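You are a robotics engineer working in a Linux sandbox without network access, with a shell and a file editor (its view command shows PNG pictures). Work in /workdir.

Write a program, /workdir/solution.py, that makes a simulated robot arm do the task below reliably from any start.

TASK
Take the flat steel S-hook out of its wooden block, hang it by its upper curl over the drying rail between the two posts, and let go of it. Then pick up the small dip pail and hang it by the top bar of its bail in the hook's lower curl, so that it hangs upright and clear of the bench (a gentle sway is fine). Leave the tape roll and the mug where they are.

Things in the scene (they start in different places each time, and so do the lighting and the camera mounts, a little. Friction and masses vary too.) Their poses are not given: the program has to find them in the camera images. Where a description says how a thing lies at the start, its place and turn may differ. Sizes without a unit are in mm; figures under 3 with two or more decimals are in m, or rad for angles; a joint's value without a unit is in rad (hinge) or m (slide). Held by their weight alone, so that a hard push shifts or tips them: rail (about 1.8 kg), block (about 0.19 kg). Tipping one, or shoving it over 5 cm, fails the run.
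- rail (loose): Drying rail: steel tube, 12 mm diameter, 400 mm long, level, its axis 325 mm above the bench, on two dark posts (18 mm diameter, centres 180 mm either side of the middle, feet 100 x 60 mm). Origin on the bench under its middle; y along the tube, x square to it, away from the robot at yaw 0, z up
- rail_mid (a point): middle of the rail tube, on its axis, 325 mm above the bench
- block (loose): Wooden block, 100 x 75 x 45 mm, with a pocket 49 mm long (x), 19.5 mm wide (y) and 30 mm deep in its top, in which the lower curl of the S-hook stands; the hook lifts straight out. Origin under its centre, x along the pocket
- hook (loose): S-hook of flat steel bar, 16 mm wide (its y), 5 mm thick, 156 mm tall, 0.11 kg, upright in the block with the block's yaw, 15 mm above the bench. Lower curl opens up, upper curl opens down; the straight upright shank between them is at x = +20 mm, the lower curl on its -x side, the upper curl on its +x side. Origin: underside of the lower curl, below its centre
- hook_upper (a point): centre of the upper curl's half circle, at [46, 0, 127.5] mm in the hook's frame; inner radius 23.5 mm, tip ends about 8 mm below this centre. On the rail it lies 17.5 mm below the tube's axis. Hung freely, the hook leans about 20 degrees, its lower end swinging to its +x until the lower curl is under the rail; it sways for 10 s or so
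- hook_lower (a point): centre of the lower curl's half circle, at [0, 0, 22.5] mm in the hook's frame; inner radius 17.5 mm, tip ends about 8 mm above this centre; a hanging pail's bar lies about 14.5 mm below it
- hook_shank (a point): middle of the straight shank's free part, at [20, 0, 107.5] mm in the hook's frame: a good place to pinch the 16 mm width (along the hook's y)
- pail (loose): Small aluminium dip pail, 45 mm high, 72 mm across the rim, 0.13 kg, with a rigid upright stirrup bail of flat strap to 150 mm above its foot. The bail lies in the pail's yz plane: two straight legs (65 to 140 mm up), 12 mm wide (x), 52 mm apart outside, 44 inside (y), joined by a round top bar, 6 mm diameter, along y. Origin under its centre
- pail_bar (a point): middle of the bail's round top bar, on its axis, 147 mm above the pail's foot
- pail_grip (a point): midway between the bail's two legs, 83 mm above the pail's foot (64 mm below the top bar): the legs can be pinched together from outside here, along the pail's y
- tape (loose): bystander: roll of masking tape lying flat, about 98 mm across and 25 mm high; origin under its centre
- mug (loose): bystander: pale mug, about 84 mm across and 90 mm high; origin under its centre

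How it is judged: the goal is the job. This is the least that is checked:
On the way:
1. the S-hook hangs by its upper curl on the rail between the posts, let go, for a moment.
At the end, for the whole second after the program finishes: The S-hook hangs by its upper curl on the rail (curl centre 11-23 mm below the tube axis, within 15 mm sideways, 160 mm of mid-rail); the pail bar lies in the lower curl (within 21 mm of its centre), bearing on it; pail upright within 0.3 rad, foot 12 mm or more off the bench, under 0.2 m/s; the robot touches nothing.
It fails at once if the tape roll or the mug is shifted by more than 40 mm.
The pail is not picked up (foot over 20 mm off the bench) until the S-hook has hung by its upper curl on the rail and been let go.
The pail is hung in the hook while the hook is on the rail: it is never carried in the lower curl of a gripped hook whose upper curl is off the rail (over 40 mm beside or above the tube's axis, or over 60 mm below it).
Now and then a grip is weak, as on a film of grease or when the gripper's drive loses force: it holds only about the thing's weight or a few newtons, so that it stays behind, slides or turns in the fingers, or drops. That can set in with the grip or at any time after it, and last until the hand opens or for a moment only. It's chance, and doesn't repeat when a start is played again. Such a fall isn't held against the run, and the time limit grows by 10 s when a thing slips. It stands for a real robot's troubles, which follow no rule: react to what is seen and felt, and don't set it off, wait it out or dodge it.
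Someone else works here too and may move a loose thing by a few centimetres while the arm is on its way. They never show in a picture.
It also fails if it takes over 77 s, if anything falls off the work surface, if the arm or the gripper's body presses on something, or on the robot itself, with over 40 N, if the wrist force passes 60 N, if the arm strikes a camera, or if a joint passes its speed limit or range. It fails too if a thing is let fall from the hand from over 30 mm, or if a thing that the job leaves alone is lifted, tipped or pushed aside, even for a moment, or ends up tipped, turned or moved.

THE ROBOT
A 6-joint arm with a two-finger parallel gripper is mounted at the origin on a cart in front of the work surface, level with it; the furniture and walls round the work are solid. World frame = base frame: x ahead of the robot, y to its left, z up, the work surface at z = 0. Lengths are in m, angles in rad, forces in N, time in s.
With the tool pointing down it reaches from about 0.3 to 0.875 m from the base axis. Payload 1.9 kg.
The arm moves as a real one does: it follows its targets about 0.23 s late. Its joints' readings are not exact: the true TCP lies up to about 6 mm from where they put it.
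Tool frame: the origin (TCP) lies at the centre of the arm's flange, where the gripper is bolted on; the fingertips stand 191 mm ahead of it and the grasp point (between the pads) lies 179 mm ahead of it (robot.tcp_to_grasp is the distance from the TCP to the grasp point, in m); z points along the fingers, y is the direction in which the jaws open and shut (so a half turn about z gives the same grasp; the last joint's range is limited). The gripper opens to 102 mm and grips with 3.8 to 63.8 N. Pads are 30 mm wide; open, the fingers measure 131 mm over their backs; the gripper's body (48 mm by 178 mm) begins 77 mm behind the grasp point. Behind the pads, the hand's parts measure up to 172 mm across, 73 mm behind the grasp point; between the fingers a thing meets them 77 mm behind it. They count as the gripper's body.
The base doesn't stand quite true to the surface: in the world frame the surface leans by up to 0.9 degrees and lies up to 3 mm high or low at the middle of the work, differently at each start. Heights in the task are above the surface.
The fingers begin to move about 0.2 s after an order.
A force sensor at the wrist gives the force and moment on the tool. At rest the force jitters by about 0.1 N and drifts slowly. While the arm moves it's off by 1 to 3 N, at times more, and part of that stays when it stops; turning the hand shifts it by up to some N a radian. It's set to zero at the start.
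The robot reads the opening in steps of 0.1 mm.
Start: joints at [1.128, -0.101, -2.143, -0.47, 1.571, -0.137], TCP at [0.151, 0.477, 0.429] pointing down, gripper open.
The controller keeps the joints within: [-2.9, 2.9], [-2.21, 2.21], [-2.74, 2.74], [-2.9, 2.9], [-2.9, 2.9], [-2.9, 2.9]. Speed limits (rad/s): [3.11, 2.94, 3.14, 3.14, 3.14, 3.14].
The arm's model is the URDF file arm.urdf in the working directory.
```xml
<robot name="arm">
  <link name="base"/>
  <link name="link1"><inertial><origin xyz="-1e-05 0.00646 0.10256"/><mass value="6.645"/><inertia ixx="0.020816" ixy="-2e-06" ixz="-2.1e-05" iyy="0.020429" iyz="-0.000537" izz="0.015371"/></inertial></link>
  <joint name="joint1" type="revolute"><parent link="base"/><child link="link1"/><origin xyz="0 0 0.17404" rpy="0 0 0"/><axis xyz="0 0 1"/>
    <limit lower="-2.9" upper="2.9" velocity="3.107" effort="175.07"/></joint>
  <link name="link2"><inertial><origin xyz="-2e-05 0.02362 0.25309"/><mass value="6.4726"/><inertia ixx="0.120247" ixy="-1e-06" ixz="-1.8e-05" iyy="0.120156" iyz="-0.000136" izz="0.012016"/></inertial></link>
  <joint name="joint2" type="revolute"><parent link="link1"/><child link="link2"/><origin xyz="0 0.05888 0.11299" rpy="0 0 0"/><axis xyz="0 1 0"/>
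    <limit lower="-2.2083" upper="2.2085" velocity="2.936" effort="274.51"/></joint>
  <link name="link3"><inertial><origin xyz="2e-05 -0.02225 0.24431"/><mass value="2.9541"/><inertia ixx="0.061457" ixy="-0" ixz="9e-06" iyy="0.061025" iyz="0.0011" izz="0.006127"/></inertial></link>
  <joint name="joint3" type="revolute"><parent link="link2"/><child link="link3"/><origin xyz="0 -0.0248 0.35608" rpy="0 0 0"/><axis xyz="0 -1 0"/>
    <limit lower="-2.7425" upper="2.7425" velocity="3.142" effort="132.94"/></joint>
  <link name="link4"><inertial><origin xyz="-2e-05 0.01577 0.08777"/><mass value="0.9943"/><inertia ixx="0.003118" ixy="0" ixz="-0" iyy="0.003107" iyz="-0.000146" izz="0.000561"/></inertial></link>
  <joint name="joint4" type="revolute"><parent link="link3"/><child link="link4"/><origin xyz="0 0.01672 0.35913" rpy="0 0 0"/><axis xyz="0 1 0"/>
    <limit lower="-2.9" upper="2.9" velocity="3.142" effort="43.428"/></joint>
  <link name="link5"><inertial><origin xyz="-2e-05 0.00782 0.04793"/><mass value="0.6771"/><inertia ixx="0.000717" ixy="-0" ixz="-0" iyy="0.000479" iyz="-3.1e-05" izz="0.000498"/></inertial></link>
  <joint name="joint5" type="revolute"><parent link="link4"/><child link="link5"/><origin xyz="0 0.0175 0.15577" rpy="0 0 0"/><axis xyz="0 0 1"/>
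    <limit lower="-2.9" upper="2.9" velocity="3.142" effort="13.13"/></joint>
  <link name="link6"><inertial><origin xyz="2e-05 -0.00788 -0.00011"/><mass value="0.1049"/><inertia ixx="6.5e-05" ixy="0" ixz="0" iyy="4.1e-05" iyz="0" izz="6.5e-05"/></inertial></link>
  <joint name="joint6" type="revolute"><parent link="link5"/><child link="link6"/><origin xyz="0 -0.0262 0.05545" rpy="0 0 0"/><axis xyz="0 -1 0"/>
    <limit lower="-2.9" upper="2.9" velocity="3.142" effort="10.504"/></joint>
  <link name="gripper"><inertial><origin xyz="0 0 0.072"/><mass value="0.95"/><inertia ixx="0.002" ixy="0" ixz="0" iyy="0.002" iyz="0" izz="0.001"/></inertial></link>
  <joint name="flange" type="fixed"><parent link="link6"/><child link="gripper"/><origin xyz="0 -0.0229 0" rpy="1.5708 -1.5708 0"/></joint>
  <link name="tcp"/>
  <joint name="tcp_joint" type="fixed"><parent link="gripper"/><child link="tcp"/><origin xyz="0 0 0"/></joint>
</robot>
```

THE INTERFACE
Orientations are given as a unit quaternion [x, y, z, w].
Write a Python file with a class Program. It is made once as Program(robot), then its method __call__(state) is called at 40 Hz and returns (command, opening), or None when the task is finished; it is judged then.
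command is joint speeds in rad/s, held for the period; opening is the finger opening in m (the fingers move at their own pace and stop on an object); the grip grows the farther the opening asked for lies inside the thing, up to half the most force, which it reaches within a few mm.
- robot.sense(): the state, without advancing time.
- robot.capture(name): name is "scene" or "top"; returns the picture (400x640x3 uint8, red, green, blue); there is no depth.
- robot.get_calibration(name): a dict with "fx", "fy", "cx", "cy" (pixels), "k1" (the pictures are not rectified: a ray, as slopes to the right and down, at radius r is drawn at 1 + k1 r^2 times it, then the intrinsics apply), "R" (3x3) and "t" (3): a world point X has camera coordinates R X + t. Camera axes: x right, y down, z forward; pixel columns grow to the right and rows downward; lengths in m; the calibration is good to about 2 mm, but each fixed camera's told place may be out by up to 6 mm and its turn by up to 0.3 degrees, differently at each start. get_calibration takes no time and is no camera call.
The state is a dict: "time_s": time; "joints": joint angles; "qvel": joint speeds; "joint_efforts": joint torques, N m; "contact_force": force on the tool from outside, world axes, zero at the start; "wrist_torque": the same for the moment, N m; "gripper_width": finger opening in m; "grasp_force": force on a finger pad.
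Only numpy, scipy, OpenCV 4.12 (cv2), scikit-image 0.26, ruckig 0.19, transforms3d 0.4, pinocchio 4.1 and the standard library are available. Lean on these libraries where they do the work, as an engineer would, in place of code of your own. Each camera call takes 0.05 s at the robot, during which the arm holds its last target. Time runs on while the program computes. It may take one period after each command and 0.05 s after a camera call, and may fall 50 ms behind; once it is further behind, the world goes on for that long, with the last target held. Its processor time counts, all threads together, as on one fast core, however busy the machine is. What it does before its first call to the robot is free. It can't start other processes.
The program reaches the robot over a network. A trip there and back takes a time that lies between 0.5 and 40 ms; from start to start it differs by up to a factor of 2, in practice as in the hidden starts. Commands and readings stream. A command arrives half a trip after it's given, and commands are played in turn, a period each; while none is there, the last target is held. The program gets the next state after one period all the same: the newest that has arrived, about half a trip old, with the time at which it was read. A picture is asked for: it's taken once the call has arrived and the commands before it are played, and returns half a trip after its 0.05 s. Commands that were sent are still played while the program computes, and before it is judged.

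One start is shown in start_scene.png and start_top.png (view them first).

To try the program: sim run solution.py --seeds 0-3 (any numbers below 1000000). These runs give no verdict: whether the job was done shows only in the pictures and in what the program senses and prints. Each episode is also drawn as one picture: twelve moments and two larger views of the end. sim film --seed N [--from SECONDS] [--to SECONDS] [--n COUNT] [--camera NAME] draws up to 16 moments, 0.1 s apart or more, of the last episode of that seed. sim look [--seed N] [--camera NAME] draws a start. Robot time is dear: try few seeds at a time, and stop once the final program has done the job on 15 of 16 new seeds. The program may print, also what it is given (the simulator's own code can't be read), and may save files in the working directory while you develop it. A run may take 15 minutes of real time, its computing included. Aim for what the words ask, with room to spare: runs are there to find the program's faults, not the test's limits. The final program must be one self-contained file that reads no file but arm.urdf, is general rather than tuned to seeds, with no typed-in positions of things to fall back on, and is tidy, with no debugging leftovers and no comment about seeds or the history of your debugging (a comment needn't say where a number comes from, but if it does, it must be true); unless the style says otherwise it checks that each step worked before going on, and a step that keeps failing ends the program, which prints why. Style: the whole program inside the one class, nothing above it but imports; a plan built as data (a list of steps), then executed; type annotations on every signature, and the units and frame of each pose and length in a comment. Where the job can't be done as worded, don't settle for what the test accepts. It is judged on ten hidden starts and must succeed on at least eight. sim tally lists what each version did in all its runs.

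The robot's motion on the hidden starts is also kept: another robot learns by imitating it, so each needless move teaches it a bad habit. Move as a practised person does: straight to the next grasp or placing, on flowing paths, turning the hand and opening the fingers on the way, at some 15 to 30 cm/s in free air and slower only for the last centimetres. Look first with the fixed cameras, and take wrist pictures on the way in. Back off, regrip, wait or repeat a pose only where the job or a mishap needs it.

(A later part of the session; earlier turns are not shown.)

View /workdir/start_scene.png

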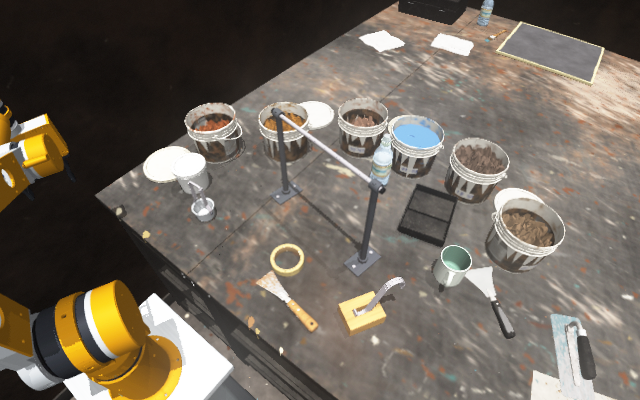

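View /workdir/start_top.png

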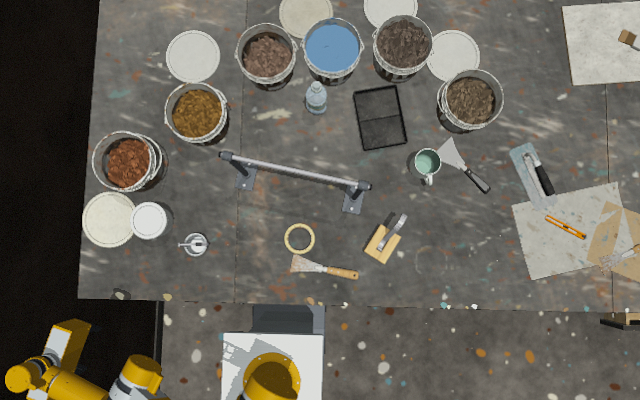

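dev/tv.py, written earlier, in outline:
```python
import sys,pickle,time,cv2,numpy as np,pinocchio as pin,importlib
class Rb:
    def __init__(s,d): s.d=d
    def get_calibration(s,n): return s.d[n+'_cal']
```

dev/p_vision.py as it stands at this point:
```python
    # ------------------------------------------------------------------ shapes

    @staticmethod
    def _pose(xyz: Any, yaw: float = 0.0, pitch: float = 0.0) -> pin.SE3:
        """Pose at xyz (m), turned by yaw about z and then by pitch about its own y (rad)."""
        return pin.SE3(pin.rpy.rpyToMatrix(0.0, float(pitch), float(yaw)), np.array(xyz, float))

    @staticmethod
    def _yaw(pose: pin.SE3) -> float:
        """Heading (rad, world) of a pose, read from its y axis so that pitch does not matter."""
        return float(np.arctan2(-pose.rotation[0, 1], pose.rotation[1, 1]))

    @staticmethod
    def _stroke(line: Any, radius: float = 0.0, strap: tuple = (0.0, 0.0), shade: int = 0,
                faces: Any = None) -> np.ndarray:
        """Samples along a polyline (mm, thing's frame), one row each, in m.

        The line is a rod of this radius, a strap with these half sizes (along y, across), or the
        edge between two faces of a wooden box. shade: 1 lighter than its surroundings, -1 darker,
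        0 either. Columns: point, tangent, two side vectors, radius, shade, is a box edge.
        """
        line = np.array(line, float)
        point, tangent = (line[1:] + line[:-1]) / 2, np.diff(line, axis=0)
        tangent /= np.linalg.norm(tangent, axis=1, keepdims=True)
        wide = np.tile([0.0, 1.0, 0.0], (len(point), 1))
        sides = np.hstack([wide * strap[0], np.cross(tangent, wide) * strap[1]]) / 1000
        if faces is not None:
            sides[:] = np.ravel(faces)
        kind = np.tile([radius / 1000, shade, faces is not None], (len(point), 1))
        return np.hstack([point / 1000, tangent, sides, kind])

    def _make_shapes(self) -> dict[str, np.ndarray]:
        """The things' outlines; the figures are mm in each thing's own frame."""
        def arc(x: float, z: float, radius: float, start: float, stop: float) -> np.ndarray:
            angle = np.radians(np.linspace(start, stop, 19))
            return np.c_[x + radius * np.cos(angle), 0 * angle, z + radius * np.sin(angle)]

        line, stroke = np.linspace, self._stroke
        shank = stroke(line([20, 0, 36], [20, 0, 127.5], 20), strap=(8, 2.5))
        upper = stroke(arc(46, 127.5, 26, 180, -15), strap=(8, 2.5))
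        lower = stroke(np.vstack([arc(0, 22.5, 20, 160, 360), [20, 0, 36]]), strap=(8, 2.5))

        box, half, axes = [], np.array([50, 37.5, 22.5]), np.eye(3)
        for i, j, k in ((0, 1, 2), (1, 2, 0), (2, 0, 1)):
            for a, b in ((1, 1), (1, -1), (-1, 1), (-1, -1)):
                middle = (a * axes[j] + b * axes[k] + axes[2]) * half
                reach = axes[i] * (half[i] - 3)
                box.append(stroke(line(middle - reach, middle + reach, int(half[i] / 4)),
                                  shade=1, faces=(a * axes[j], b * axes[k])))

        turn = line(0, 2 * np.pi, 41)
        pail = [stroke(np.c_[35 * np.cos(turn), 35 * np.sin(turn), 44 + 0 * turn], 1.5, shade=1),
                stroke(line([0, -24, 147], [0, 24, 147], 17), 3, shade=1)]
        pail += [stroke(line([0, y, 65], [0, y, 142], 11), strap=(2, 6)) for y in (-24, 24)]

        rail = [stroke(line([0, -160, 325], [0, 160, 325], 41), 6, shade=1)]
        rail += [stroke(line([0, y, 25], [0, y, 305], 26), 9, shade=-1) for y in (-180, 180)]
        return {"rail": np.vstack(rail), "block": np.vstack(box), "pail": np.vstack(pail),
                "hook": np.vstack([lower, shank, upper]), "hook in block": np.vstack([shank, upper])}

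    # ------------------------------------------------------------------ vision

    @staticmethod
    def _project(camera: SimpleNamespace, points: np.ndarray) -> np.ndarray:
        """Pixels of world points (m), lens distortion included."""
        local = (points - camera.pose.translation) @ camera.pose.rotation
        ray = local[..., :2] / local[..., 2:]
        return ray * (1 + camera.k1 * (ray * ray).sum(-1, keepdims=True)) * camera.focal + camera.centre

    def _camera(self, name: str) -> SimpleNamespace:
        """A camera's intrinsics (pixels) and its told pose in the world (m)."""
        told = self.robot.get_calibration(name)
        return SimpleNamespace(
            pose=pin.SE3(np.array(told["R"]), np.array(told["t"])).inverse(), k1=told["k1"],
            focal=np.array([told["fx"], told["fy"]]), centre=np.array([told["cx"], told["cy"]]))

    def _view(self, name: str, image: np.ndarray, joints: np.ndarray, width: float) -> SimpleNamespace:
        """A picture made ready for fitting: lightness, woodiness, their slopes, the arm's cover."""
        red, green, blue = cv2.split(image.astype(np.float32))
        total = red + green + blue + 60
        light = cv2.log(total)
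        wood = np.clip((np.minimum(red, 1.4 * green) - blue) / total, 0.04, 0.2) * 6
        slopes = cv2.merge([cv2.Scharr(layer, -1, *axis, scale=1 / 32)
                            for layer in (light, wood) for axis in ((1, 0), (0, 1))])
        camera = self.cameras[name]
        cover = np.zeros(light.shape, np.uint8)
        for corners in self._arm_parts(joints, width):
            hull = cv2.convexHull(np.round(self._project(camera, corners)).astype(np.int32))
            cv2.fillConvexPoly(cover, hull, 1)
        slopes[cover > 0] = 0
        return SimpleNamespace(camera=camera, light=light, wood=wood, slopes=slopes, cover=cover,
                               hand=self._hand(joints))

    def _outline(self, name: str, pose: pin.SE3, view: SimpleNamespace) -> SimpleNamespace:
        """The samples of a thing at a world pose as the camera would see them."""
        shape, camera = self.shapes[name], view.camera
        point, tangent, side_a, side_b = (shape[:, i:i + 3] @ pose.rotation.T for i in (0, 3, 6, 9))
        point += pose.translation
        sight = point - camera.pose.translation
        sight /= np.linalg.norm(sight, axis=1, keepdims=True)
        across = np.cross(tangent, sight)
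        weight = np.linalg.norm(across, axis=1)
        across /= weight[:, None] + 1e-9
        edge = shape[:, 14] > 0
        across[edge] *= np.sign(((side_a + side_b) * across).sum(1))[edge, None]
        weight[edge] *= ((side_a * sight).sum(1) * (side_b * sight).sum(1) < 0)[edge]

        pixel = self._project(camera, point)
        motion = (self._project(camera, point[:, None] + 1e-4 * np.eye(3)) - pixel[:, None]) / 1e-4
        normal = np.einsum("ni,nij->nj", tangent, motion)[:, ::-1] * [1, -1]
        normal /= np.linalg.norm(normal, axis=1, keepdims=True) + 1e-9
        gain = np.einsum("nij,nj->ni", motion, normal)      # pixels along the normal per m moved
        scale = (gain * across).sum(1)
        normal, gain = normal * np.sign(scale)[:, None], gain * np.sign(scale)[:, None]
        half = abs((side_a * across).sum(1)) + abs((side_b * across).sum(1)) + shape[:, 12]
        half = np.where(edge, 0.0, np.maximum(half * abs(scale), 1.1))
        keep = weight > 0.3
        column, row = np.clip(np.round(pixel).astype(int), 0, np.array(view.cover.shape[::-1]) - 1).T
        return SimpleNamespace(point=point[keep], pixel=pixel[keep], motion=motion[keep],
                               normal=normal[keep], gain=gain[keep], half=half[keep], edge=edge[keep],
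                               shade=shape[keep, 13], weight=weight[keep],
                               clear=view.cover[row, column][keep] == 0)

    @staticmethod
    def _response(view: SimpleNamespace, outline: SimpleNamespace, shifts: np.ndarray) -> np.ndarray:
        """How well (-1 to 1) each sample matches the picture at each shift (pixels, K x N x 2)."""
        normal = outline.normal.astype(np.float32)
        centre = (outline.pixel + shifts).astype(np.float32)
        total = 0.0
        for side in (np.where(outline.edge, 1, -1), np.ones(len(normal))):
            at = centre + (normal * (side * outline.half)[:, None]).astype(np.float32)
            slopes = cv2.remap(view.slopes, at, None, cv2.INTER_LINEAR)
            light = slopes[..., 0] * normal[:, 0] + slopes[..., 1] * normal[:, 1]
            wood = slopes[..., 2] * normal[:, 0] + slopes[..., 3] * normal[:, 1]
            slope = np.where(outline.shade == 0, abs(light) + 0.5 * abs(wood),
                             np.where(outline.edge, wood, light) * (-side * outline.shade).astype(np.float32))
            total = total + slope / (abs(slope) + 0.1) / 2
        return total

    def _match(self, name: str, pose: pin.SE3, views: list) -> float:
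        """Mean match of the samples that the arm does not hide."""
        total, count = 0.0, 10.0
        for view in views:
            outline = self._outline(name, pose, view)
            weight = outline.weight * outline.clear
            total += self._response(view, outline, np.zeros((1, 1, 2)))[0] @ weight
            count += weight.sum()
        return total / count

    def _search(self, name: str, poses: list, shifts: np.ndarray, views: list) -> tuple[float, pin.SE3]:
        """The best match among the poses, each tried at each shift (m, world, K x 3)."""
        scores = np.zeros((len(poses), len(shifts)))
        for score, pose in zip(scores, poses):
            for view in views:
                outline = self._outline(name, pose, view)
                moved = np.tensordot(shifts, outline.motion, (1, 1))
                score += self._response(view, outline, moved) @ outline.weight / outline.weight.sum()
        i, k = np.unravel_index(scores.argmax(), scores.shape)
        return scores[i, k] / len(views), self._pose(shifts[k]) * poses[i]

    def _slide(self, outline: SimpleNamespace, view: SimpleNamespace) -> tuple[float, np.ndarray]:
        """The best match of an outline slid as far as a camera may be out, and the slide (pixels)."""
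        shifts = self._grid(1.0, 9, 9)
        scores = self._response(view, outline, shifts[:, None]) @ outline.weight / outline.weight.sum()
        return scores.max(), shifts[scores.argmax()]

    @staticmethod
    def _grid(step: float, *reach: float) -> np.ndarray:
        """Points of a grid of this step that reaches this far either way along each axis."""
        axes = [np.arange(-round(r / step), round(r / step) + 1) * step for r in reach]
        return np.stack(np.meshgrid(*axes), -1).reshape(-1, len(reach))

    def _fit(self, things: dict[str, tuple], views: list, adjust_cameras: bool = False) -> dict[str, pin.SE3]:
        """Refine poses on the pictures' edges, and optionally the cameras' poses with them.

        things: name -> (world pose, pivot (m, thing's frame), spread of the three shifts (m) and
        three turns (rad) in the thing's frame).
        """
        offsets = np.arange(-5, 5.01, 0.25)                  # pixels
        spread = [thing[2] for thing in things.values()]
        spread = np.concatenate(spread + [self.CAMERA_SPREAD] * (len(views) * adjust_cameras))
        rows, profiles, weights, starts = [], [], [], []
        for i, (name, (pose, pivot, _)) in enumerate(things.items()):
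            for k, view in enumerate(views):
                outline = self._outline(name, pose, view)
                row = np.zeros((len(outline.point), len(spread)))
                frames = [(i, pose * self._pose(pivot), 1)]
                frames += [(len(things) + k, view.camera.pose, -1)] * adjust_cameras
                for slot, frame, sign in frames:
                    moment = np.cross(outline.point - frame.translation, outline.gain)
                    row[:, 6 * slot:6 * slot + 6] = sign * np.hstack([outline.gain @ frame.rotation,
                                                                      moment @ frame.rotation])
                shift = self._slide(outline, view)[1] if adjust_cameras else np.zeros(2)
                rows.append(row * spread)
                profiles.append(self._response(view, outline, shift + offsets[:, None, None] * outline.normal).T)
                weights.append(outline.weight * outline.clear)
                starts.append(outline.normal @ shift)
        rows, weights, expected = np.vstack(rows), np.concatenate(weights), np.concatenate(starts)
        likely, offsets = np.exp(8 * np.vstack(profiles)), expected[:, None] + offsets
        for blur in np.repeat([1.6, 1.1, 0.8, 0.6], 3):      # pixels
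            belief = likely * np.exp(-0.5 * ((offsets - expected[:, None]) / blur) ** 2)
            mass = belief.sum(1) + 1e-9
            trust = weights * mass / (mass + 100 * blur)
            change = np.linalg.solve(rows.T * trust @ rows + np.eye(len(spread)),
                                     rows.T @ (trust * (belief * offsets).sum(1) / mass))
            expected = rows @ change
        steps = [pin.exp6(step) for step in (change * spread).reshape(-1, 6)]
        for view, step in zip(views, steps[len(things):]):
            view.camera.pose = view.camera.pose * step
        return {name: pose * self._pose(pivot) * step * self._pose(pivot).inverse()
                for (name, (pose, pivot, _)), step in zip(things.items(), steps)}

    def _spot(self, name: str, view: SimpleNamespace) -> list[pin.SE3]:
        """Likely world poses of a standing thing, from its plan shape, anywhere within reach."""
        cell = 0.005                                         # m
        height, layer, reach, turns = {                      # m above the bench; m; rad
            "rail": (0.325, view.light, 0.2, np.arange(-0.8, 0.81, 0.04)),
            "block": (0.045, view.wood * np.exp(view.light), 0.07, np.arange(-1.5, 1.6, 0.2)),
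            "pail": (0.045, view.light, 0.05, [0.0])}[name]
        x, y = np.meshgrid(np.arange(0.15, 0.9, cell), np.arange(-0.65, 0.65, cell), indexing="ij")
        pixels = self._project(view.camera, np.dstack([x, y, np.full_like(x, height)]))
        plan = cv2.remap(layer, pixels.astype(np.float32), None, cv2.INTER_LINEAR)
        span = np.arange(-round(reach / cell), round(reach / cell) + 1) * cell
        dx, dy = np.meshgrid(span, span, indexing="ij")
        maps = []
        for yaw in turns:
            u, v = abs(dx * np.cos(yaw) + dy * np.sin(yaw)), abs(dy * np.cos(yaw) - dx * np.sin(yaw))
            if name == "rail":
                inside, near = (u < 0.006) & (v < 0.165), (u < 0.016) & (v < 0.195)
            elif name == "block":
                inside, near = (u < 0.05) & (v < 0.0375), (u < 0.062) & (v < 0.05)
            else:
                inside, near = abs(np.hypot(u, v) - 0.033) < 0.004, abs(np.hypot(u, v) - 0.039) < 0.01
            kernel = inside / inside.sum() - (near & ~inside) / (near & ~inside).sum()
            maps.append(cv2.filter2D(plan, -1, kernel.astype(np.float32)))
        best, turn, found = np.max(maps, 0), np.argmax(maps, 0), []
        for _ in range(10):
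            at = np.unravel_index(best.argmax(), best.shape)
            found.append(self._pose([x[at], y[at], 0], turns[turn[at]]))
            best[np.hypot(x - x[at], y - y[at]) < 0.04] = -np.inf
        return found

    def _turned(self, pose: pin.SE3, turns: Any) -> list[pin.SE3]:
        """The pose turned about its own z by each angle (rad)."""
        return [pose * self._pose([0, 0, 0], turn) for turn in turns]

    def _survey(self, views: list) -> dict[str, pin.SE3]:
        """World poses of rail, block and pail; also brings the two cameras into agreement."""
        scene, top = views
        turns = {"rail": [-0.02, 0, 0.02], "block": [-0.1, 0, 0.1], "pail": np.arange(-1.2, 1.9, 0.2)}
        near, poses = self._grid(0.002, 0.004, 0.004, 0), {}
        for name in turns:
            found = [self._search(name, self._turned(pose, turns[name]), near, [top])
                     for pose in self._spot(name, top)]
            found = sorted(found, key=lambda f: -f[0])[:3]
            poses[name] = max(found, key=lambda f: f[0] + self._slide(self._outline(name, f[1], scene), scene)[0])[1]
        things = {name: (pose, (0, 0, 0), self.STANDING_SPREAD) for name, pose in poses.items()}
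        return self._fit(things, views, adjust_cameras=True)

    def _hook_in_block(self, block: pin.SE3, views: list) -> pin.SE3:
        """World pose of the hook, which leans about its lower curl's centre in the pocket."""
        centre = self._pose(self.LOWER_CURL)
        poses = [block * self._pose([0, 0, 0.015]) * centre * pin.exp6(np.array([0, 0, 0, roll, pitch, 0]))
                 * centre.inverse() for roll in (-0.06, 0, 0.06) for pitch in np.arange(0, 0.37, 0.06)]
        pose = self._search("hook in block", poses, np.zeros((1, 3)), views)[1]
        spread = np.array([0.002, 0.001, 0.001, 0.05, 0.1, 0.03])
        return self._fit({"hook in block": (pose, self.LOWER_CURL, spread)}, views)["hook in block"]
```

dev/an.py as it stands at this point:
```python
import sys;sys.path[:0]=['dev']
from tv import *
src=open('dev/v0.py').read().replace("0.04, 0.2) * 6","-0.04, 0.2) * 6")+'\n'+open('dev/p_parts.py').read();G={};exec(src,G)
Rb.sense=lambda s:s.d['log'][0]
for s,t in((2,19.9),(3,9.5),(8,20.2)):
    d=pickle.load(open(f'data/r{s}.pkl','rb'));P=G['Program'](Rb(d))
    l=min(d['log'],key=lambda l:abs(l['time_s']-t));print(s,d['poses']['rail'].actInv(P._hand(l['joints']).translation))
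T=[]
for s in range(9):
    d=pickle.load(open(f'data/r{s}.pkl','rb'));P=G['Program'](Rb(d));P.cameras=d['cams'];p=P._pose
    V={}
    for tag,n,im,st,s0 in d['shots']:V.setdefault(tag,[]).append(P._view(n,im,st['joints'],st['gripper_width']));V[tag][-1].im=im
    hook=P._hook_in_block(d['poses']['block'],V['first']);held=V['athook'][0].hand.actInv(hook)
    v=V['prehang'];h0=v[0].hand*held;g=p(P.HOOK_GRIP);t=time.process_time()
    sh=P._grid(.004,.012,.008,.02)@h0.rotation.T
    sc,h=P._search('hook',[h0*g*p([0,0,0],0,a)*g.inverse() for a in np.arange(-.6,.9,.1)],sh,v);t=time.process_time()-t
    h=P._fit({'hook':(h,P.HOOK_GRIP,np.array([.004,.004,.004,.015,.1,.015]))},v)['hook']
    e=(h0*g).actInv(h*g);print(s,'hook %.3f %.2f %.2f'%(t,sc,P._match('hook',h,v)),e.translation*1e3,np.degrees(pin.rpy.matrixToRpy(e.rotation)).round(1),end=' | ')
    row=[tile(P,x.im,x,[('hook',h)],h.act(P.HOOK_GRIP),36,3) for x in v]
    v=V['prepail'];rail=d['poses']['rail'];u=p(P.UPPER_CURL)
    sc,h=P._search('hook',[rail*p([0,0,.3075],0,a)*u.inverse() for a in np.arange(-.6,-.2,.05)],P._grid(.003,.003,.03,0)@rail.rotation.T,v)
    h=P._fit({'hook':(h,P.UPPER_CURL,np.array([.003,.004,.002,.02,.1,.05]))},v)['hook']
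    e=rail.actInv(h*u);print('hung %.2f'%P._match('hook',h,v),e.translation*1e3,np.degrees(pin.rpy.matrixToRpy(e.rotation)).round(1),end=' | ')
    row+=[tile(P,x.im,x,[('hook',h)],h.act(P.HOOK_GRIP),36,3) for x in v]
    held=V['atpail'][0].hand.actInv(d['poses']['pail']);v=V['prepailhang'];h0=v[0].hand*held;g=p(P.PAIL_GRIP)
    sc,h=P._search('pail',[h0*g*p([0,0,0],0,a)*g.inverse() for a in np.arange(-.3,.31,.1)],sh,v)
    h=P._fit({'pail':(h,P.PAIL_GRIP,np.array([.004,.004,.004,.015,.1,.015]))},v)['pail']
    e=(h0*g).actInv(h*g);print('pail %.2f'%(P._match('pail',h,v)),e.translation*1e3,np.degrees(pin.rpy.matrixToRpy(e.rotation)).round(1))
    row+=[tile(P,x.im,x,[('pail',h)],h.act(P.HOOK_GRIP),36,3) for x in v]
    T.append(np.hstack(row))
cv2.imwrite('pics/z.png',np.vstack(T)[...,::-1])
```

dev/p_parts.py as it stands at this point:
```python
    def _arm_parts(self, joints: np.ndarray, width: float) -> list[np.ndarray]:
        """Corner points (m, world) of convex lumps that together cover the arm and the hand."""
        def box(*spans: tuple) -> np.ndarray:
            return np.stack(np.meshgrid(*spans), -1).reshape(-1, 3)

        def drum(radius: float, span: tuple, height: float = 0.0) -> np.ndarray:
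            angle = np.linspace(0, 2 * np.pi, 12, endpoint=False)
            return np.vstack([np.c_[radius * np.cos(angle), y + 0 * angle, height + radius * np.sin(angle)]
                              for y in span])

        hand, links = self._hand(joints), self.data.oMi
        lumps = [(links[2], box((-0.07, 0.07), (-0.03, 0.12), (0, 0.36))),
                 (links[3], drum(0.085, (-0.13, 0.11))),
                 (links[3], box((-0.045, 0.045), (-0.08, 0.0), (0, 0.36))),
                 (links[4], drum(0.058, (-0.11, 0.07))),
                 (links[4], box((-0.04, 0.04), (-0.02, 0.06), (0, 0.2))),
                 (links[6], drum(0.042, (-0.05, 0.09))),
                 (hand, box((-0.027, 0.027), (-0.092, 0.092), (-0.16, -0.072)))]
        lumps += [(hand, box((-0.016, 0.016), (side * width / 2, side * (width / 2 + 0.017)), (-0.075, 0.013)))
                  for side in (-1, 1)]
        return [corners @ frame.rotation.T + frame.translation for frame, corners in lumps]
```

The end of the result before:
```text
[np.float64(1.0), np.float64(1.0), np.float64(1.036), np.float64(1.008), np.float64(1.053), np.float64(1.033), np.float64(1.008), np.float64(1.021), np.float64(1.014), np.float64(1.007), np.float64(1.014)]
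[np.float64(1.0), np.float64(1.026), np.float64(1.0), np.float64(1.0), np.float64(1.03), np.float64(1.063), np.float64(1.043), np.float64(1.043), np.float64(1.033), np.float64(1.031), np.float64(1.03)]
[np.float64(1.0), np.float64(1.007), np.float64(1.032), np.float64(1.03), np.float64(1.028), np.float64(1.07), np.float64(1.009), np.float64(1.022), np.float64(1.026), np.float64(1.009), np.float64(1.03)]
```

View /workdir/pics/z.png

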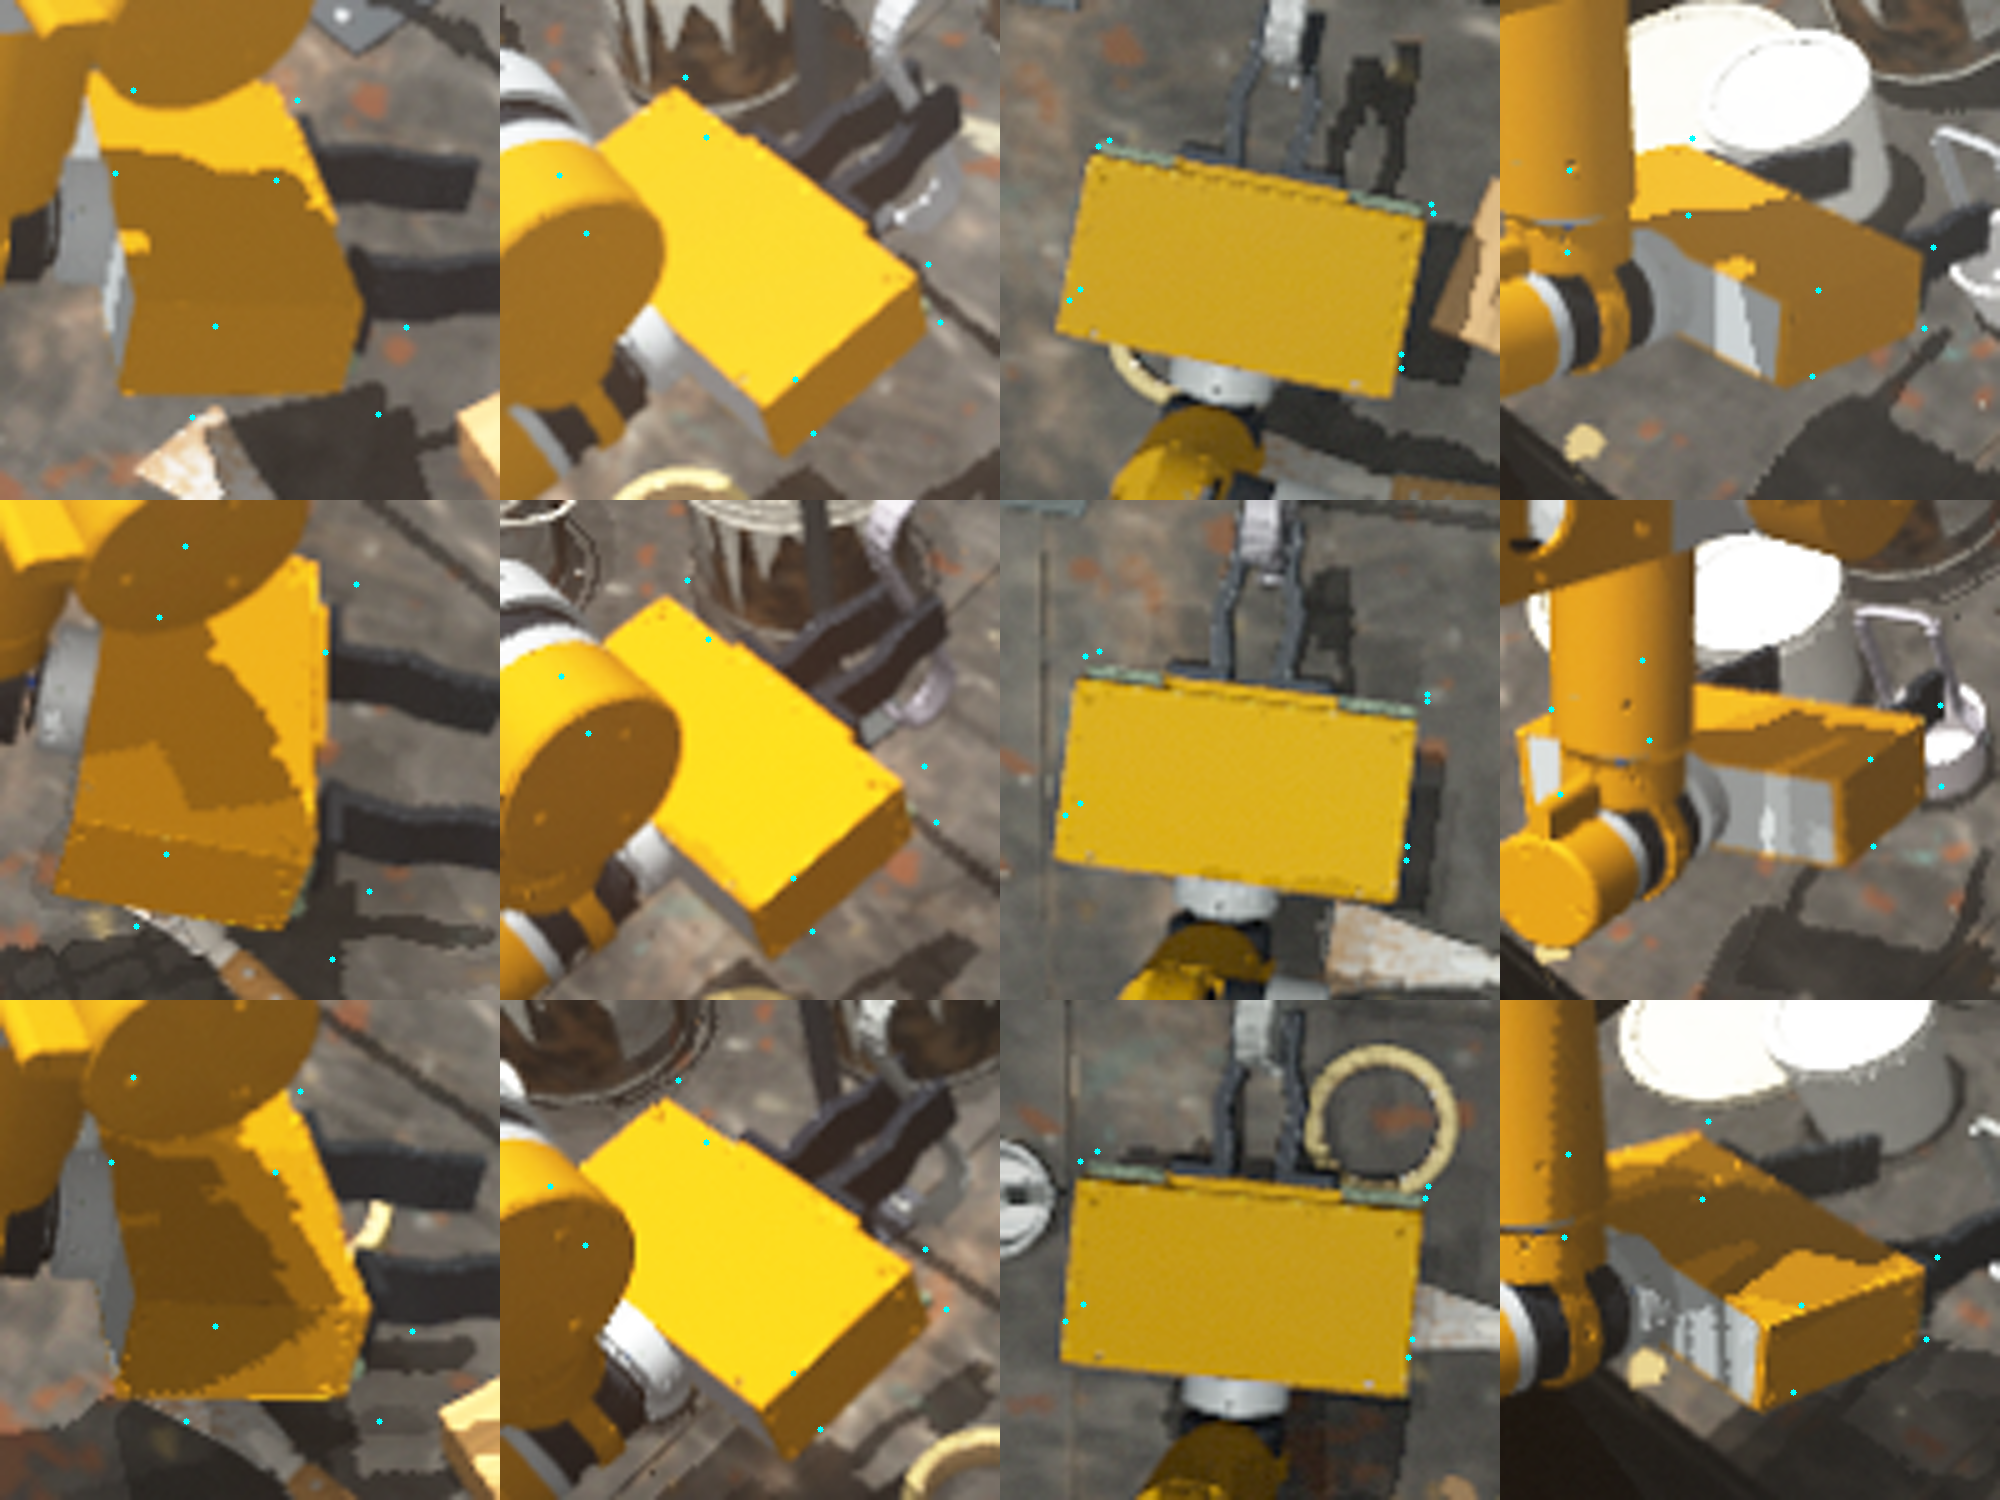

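```bash
cd /workdir; python - <<'E'
s=open('dev/p_vision.py').read()
a=s.index("        box, half, axes = []"); b=s.index("        turn = line(0, 2")
s=s[:a]+s[b:]
s=s.replace('''        line, stroke = np.linspace, self._stroke
''','''        def box(half: tuple, height: float) -> np.ndarray:
            edges, axes = [], np.eye(3)
            for i, j, k in ((0, 1, 2), (1, 2, 0), (2, 0, 1)):
                for a, b in ((1, 1), (1, -1), (-1, 1), (-1, -1)):
                    middle = (a * axes[j] + b * axes[k]) * half + [0, 0, height]
                    reach = axes[i] * (half[i] - 3)
                    edges.append(stroke(line(middle - reach, middle + reach, int(half[i] / 4)),
                                        shade=1, faces=(a * axes[j], b * axes[k])))
            return np.vstack(edges)

        line, stroke = np.linspace, self._stroke
''')
s=s.replace('''"block": np.vstack(box), "pail": np.vstack(pail),
''','''"pail": np.vstack(pail),
                "block": box((50, 37.5, 22.5), 22.5), "hand": box((24, 89, 47), -130),
''')
s=s.replace("edge between two faces of a wooden box","edge between two faces of a yellow box")
a=s.index("    def _view("); b=s.index("    def _outline(")
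s=s[:a]+'''    def _view(self, name: str, image: np.ndarray, joints: np.ndarray) -> SimpleNamespace:
        """A picture made ready for fitting: lightness, yellowness, their slopes, the arm's cover."""
        red, green, blue = cv2.split(image.astype(np.float32))
        total = red + green + blue + 60
        light = cv2.log(total)
        light -= np.median(light[::8, ::8])
        yellow = np.clip((np.minimum(red, 1.4 * green) - blue) / total, -0.04, 0.2) * 6
        slopes = cv2.merge([cv2.Scharr(layer, -1, *axis, scale=1 / 32)
                            for layer in (light, yellow) for axis in ((1, 0), (0, 1))])
        camera = self.cameras[name]
        cover = np.zeros(light.shape, np.uint8)              # 0 clear, 1 the hand's body, 2 the arm
        for level, corners in self._arm_parts(joints):
            hull = cv2.convexHull(np.round(self._project(camera, corners)).astype(np.int32))
            cv2.fillConvexPoly(cover, hull, level)
        return SimpleNamespace(name=name, camera=camera, light=light, yellow=yellow, cover=cover,
                               clear=cover == 0, all_slopes=slopes, slopes=self._masked(slopes, cover == 0),
                               fill=None, hand=self._hand(joints))

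    @staticmethod
    def _masked(layers: np.ndarray, keep: np.ndarray) -> np.ndarray:
        """A copy of the layers that is zero outside keep."""
        return cv2.bitwise_and(layers, layers, mask=keep.view(np.uint8))

    def _new_metal(self, view: SimpleNamespace) -> SimpleNamespace:
        """The view reduced to grey things that the first picture did not show there."""
        first = self.first_views[view.name]
        lighter = view.light - first.light
        lighter -= np.median(lighter[::8, ::8])
        changed = np.minimum(np.maximum(abs(lighter) / 0.15, abs(view.yellow - first.yellow) / 0.2), 1)
        metal = np.clip((view.light + 0.3) / 0.3, 0, 1) * (view.yellow < 0.5)
        near = cv2.dilate(changed * metal, np.ones((3, 3))) > 0.55
        return SimpleNamespace(**{**vars(view), "slopes": self._masked(view.slopes, near),
                                  "fill": (changed * (1 + metal) - 1) * view.clear})

    @staticmethod
    def _from_hand(view: SimpleNamespace, **changes: Any) -> SimpleNamespace:
        """The view with its camera placed in the frame that the joints gave the hand just then."""
        camera = SimpleNamespace(**{**vars(view.camera), "pose": view.hand.actInv(view.camera.pose)})
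        return SimpleNamespace(**{**vars(view), "camera": camera, **changes})

'''+s[b:]
s=s.replace("clear=view.cover[row, column][keep] == 0","clear=view.clear[row, column][keep]")
s=s.replace("wood = slopes","yellow = slopes").replace("abs(wood)","abs(yellow)").replace("edge, wood,","edge, yellow,").replace("view.wood * np.exp(view.light)","np.maximum(view.yellow - 0.3, 0) * np.exp(view.light)")
s=s.replace('''        return total

    def _match''','''        if view.fill is None:
            return total
        return 0.8 * total + 0.3 * cv2.remap(view.fill, centre, None, cv2.INTER_LINEAR)

    def _match''')
s=s.replace('''shifts: np.ndarray, views: list) -> tuple[float, pin.SE3]:
        """The best match among the poses, each tried at each shift (m, world, K x 3)."""
        scores = np.zeros((len(poses), len(shifts)))''','''shifts: np.ndarray, views: list,
                penalty: Any = 0.0) -> tuple[float, pin.SE3]:
        """The best match, less its penalty, among the poses, each tried at each shift (m, K x 3)."""
        scores = np.zeros((len(poses), len(shifts))) - penalty * len(views)''')
s=s.replace("        scene, top = views\n","        scene, top = views\n        self.first_views = {view.name: view for view in views}\n")
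s+='''
    def _hand_error(self, views: list) -> pin.SE3:
        """Where the cameras see the hand, in the frame (m) that the joints give it."""
        views = [self._from_hand(view, slopes=self._masked(view.all_slopes, view.cover < 2), clear=view.cover < 2)
                 for view in views]
        shifts = self._grid(0.004, 0.012, 0.012, 0.012)
        pose = self._search("hand", [pin.SE3.Identity()], shifts, views, 150 * (shifts ** 2).sum(1))[1]
        spread = np.array([0.004] * 3 + [1e-5] * 3)
        return self._fit({"hand": (pose, (0, 0, 0), spread)}, views)["hand"]

    def _in_hand(self, name: str, expected: pin.SE3, grip: np.ndarray, views: list) -> tuple[float, pin.SE3]:
        """Match and pose (hand's frame, m) of a held thing, which may have slid or turned."""
        views = [self._from_hand(self._new_metal(view)) for view in views]
        pivot = self._pose(grip)
        turns = np.arange(-0.6, 1.21, 0.1) if name == "hook" else np.arange(-0.3, 0.31, 0.1)
        slides = self._grid(0.003, 0.012, 0, 0.027) - [0, 0, 0.018]
        penalty = np.add.outer(0.04 * np.minimum(abs(turns) / 0.2, 1),
                               0.04 * np.minimum(np.linalg.norm(slides, axis=1) / 0.015, 1.5))
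        found = []
        for turn, cost in zip(turns, penalty):
            pose = expected * pivot * self._pose([0, 0, 0], 0, turn) * pivot.inverse()
            found.append(self._search(name, [pose], slides @ pose.rotation.T, views, cost))
        pose = max(found, key=lambda f: f[0])[1]
        spread = np.array([0.002, 0.002, 0.002, 0.005, 0.05, 0.005])
        pose = self._fit({name: (pose, grip, spread)}, views)[name]
        return self._match(name, pose, views), pose
'''
open('dev/p_vision.py','w').write(s)
s=open('dev/p_parts.py').read()
s=s.replace("joints: np.ndarray, width: float) -> list[np.ndarray]","joints: np.ndarray) -> list[tuple[int, np.ndarray]]")
a=s.index("        lumps = [")
s=s[:a]+'''        lumps = [(1, hand, box((-0.026, 0.026), (-0.091, 0.091), (-0.18, -0.076))),
                 (2, links[2], box((-0.06, 0.06), (-0.03, 0.12), (0, 0.36))),
                 (2, links[3], drum(0.075, (-0.12, 0.11))),
                 (2, links[3], box((-0.04, 0.04), (-0.065, -0.005), (0, 0.36))),
                 (2, links[4], drum(0.05, (-0.105, 0.05))),
                 (2, links[4], box((-0.036, 0.036), (-0.018, 0.054), (0, 0.2))),
                 (2, links[6], drum(0.038, (-0.02, 0.09)))]
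        return [(level, corners @ frame.rotation.T + frame.translation) for level, frame, corners in lumps]

'''
s=s.replace("Corner points (m, world) of convex lumps that together cover the arm and the hand.","Convex lumps (corners in m, world) that cover the hand's body (1) and the arm (2).").replace(", height: float = 0.0","").replace("height + radius","radius")
open('dev/p_parts.py','w').write(s)
E
cat > dev/an.py <<'E'
import sys;sys.path[:0]=['dev']
from tv import *
src=''.join(open('dev/p_%s.py'%n).read() for n in('head','top','vision','parts'));G={};exec(src,G)
Rb.sense=lambda s:s.d['log'][0]
T=[]
for s in range(9):
    d=pickle.load(open(f'data/r{s}.pkl','rb'));P=G['Program'](Rb(d));p=P._pose
    V={}
    for tag,n,im,st,s0 in d['shots']:V.setdefault(tag,[]).append(P._view(n,im,st['joints']-.05*st['qvel']));V[tag][-1].im=im
    ps=P._survey(V['first']);E={k:P._hand_error(V[k]) for k in V if k not in('first',)}
    print(s,*[f"{k}{(V[k][0].hand.rotation@e.translation*1e3).round(0).astype(int)}" for k,e in E.items()])
    hook=P._hook_in_block(ps['block'],V['first']);row=[]
    for name,at,tag,pose,grip in(('hook','athook','prehang',hook,P.HOOK_GRIP),('pail','atpail','prepailhang',ps['pail'],P.PAIL_GRIP)):
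        held=(V[at][0].hand*E[at]).actInv(pose);held.translation[1]=0
        v=V[tag];h0=E[tag]*held;g=p(grip);t=time.process_time()
        m,h=P._in_hand(name,h0,grip,v);t=time.process_time()-t
        e=(h0*g).actInv(h*g);print('   ',name,'%.3f %.2f'%(t,m),e.translation*1e3,np.degrees(pin.rpy.matrixToRpy(e.rotation)).round(1),end=' | ')
        h=v[0].hand*h;row+=[tile(P,x.im,x,[(name,h),('hand',x.hand*E[tag])],h.act(grip),36,3) for x in v]
        row+=[tile(P,cv2.cvtColor(((P._new_metal(x).fill+1)*127).astype(np.uint8),8),x,[],h.act(grip),36,3) for x in v]
    print()
    T.append(np.hstack(row))
cv2.imwrite('pics/z.png',np.vstack(T)[...,::-1])
E
python dev/an.py
```

View /workdir/pics/z.png

```text
0 swing[ 1  4 -3] prehook[ 5  4 -7] athook[ 1  4 -8] prehang[2 2 1] hung[2 2 0] prepail[-2  1  0] atpail[-2  1  1] prepailhang[ 3  5 -6] pailhung[ 1  4 -4] end[ 3  4 -7]
    hook 0.059 0.56 [-1.559  2.311 -7.762] [ 0.2  0.6 -0. ] |     pail 0.049 0.43 [-5.291 -1.272  7.222] [-0.   0.1 -0. ] | 
1 swing[-3  9 -4] prehook[-4  7 13] athook[ 1 10  0] prehang[-1  8  3] hung[-1  9  3] prepail[-2  9 -4] atpail[-4  7  1] prepailhang[-2 10 -2] pailhung[ 0 12 -5] end[ 0 11 -5]
    hook 0.055 0.57 [-2.173  1.819 -4.218] [-0.  -0.7  0. ] |     pail 0.042 0.40 [-0.252  0.061 -2.149] [-0.   0.9 -0. ] | 
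2 swing[-2  6 -1] prehook[-1 -1  6] athook[1 8 0] prehang[0 5 3] hung[1 6 2] prepail[-4 -3  7] atpail[-4  0  6] prepailhang[0 7 0] pailhung[-1  7  2] end[-1  6  1]
    hook 0.056 0.60 [-3.01   1.717 -6.647] [ 0.1  1.4 -0. ] |     pail 0.042 0.57 [-5.947  0.866  6.362] [-0.   0.9  0. ] | 
3 swing[-2  2 -6] prehook[-4  1 13] athook[ 2  2 -5] prehang[0 2 2] hung[0 2 2] prepail[-5 -2  3] atpail[-6 -2  3] prepailhang[-1  3  0] pailhung[-3  3  1] end[-1  3  0]
    hook 0.066 0.50 [  9.296  -0.002 -36.613] [-0.1  0.6  0.1] |     pail 0.047 0.40 [-4.46  -1.04   3.271] [-0.  -1.3 -0. ] | 
4 swing[-5  7 -9] prehook[-5  0  7] athook[-5  6 -1] prehang[-4  3  2] hung[-4  4  1] prepail[-10  -1   3] atpail[-9  1  1] prepailhang[-6  5 -1] pailhung[-6  5 -1] end[-5  5 -1]
    hook 0.063 0.53 [-3.867  1.287 -3.731] [ 0.1  1.6 -0. ] |     pail 0.044 0.53 [-2.548  0.939  1.876] [-0.   2.3  0. ] | 
5 swing[-1  3 -7] prehook[-3 -1  8] athook[0 4 0] prehang[-1  2  2] hung[0 3 1] prepail[-1  5 -6] atpail[-3  4 -5] prepailhang[-1  4 -2] pailhung[-1  5 -3] end[ 0  4 -3]
    hook 0.056 0.53 [-4.001  0.39  -0.532] [-0.1  0.2  0. ] |     pail 0.044 0.46 [-0.026 -1.588 -0.557] [-0.  1.  0.] | 
6 swing[-2  7 -7] prehook[ 5  3 -8] athook[ 3  5 -6] prehang[1 4 2] hung[1 5 2] prepail[-2  5 -6] atpail[-2  4 -4] prepailhang[-1  5  0] pailhung[-1  6  1] end[-1  5 -1]
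    hook 0.055 0.60 [-2.526  1.709 -6.909] [0.  0.4 0. ] |     pail 0.039 0.51 [-0.162  1.346 -0.993] [-0.   1.5  0. ] | 
7 swing[-4  1 -4] prehook[0 1 0] athook[-1  3 -7] prehang[-3  0  2] hung[-2  1  1] prepail[-4  0 -2] atpail[-4  0 -1] prepailhang[-4  2  0] pailhung[-5  2  1] end[-3  2 -1]
    hook 0.058 0.50 [-0.085  1.938 -8.538] [-0.1  0.6  0. ] |     pail 0.043 0.49 [ 1.305  0.962 -1.411] [-0.   1.5  0. ] | 
8 swing[ 1  4 -7] prehook[ 2 -1  5] athook[ 3  3 -2] prehang[1 1 4] hung[2 2 5] prepail[ 2  5 -9] atpail[ 1  5 -6] prepailhang[ 1  4 -1] pailhung[ 1  4 -1] end[ 3  4 -3]
    hook 0.058 0.60 [-2.983  1.563 -7.076] [ 0.2  2.6 -0. ] |     pail 0.045 0.47 [ 1.871 -0.219 -8.289] [-0.   0.4 -0. ] |
```

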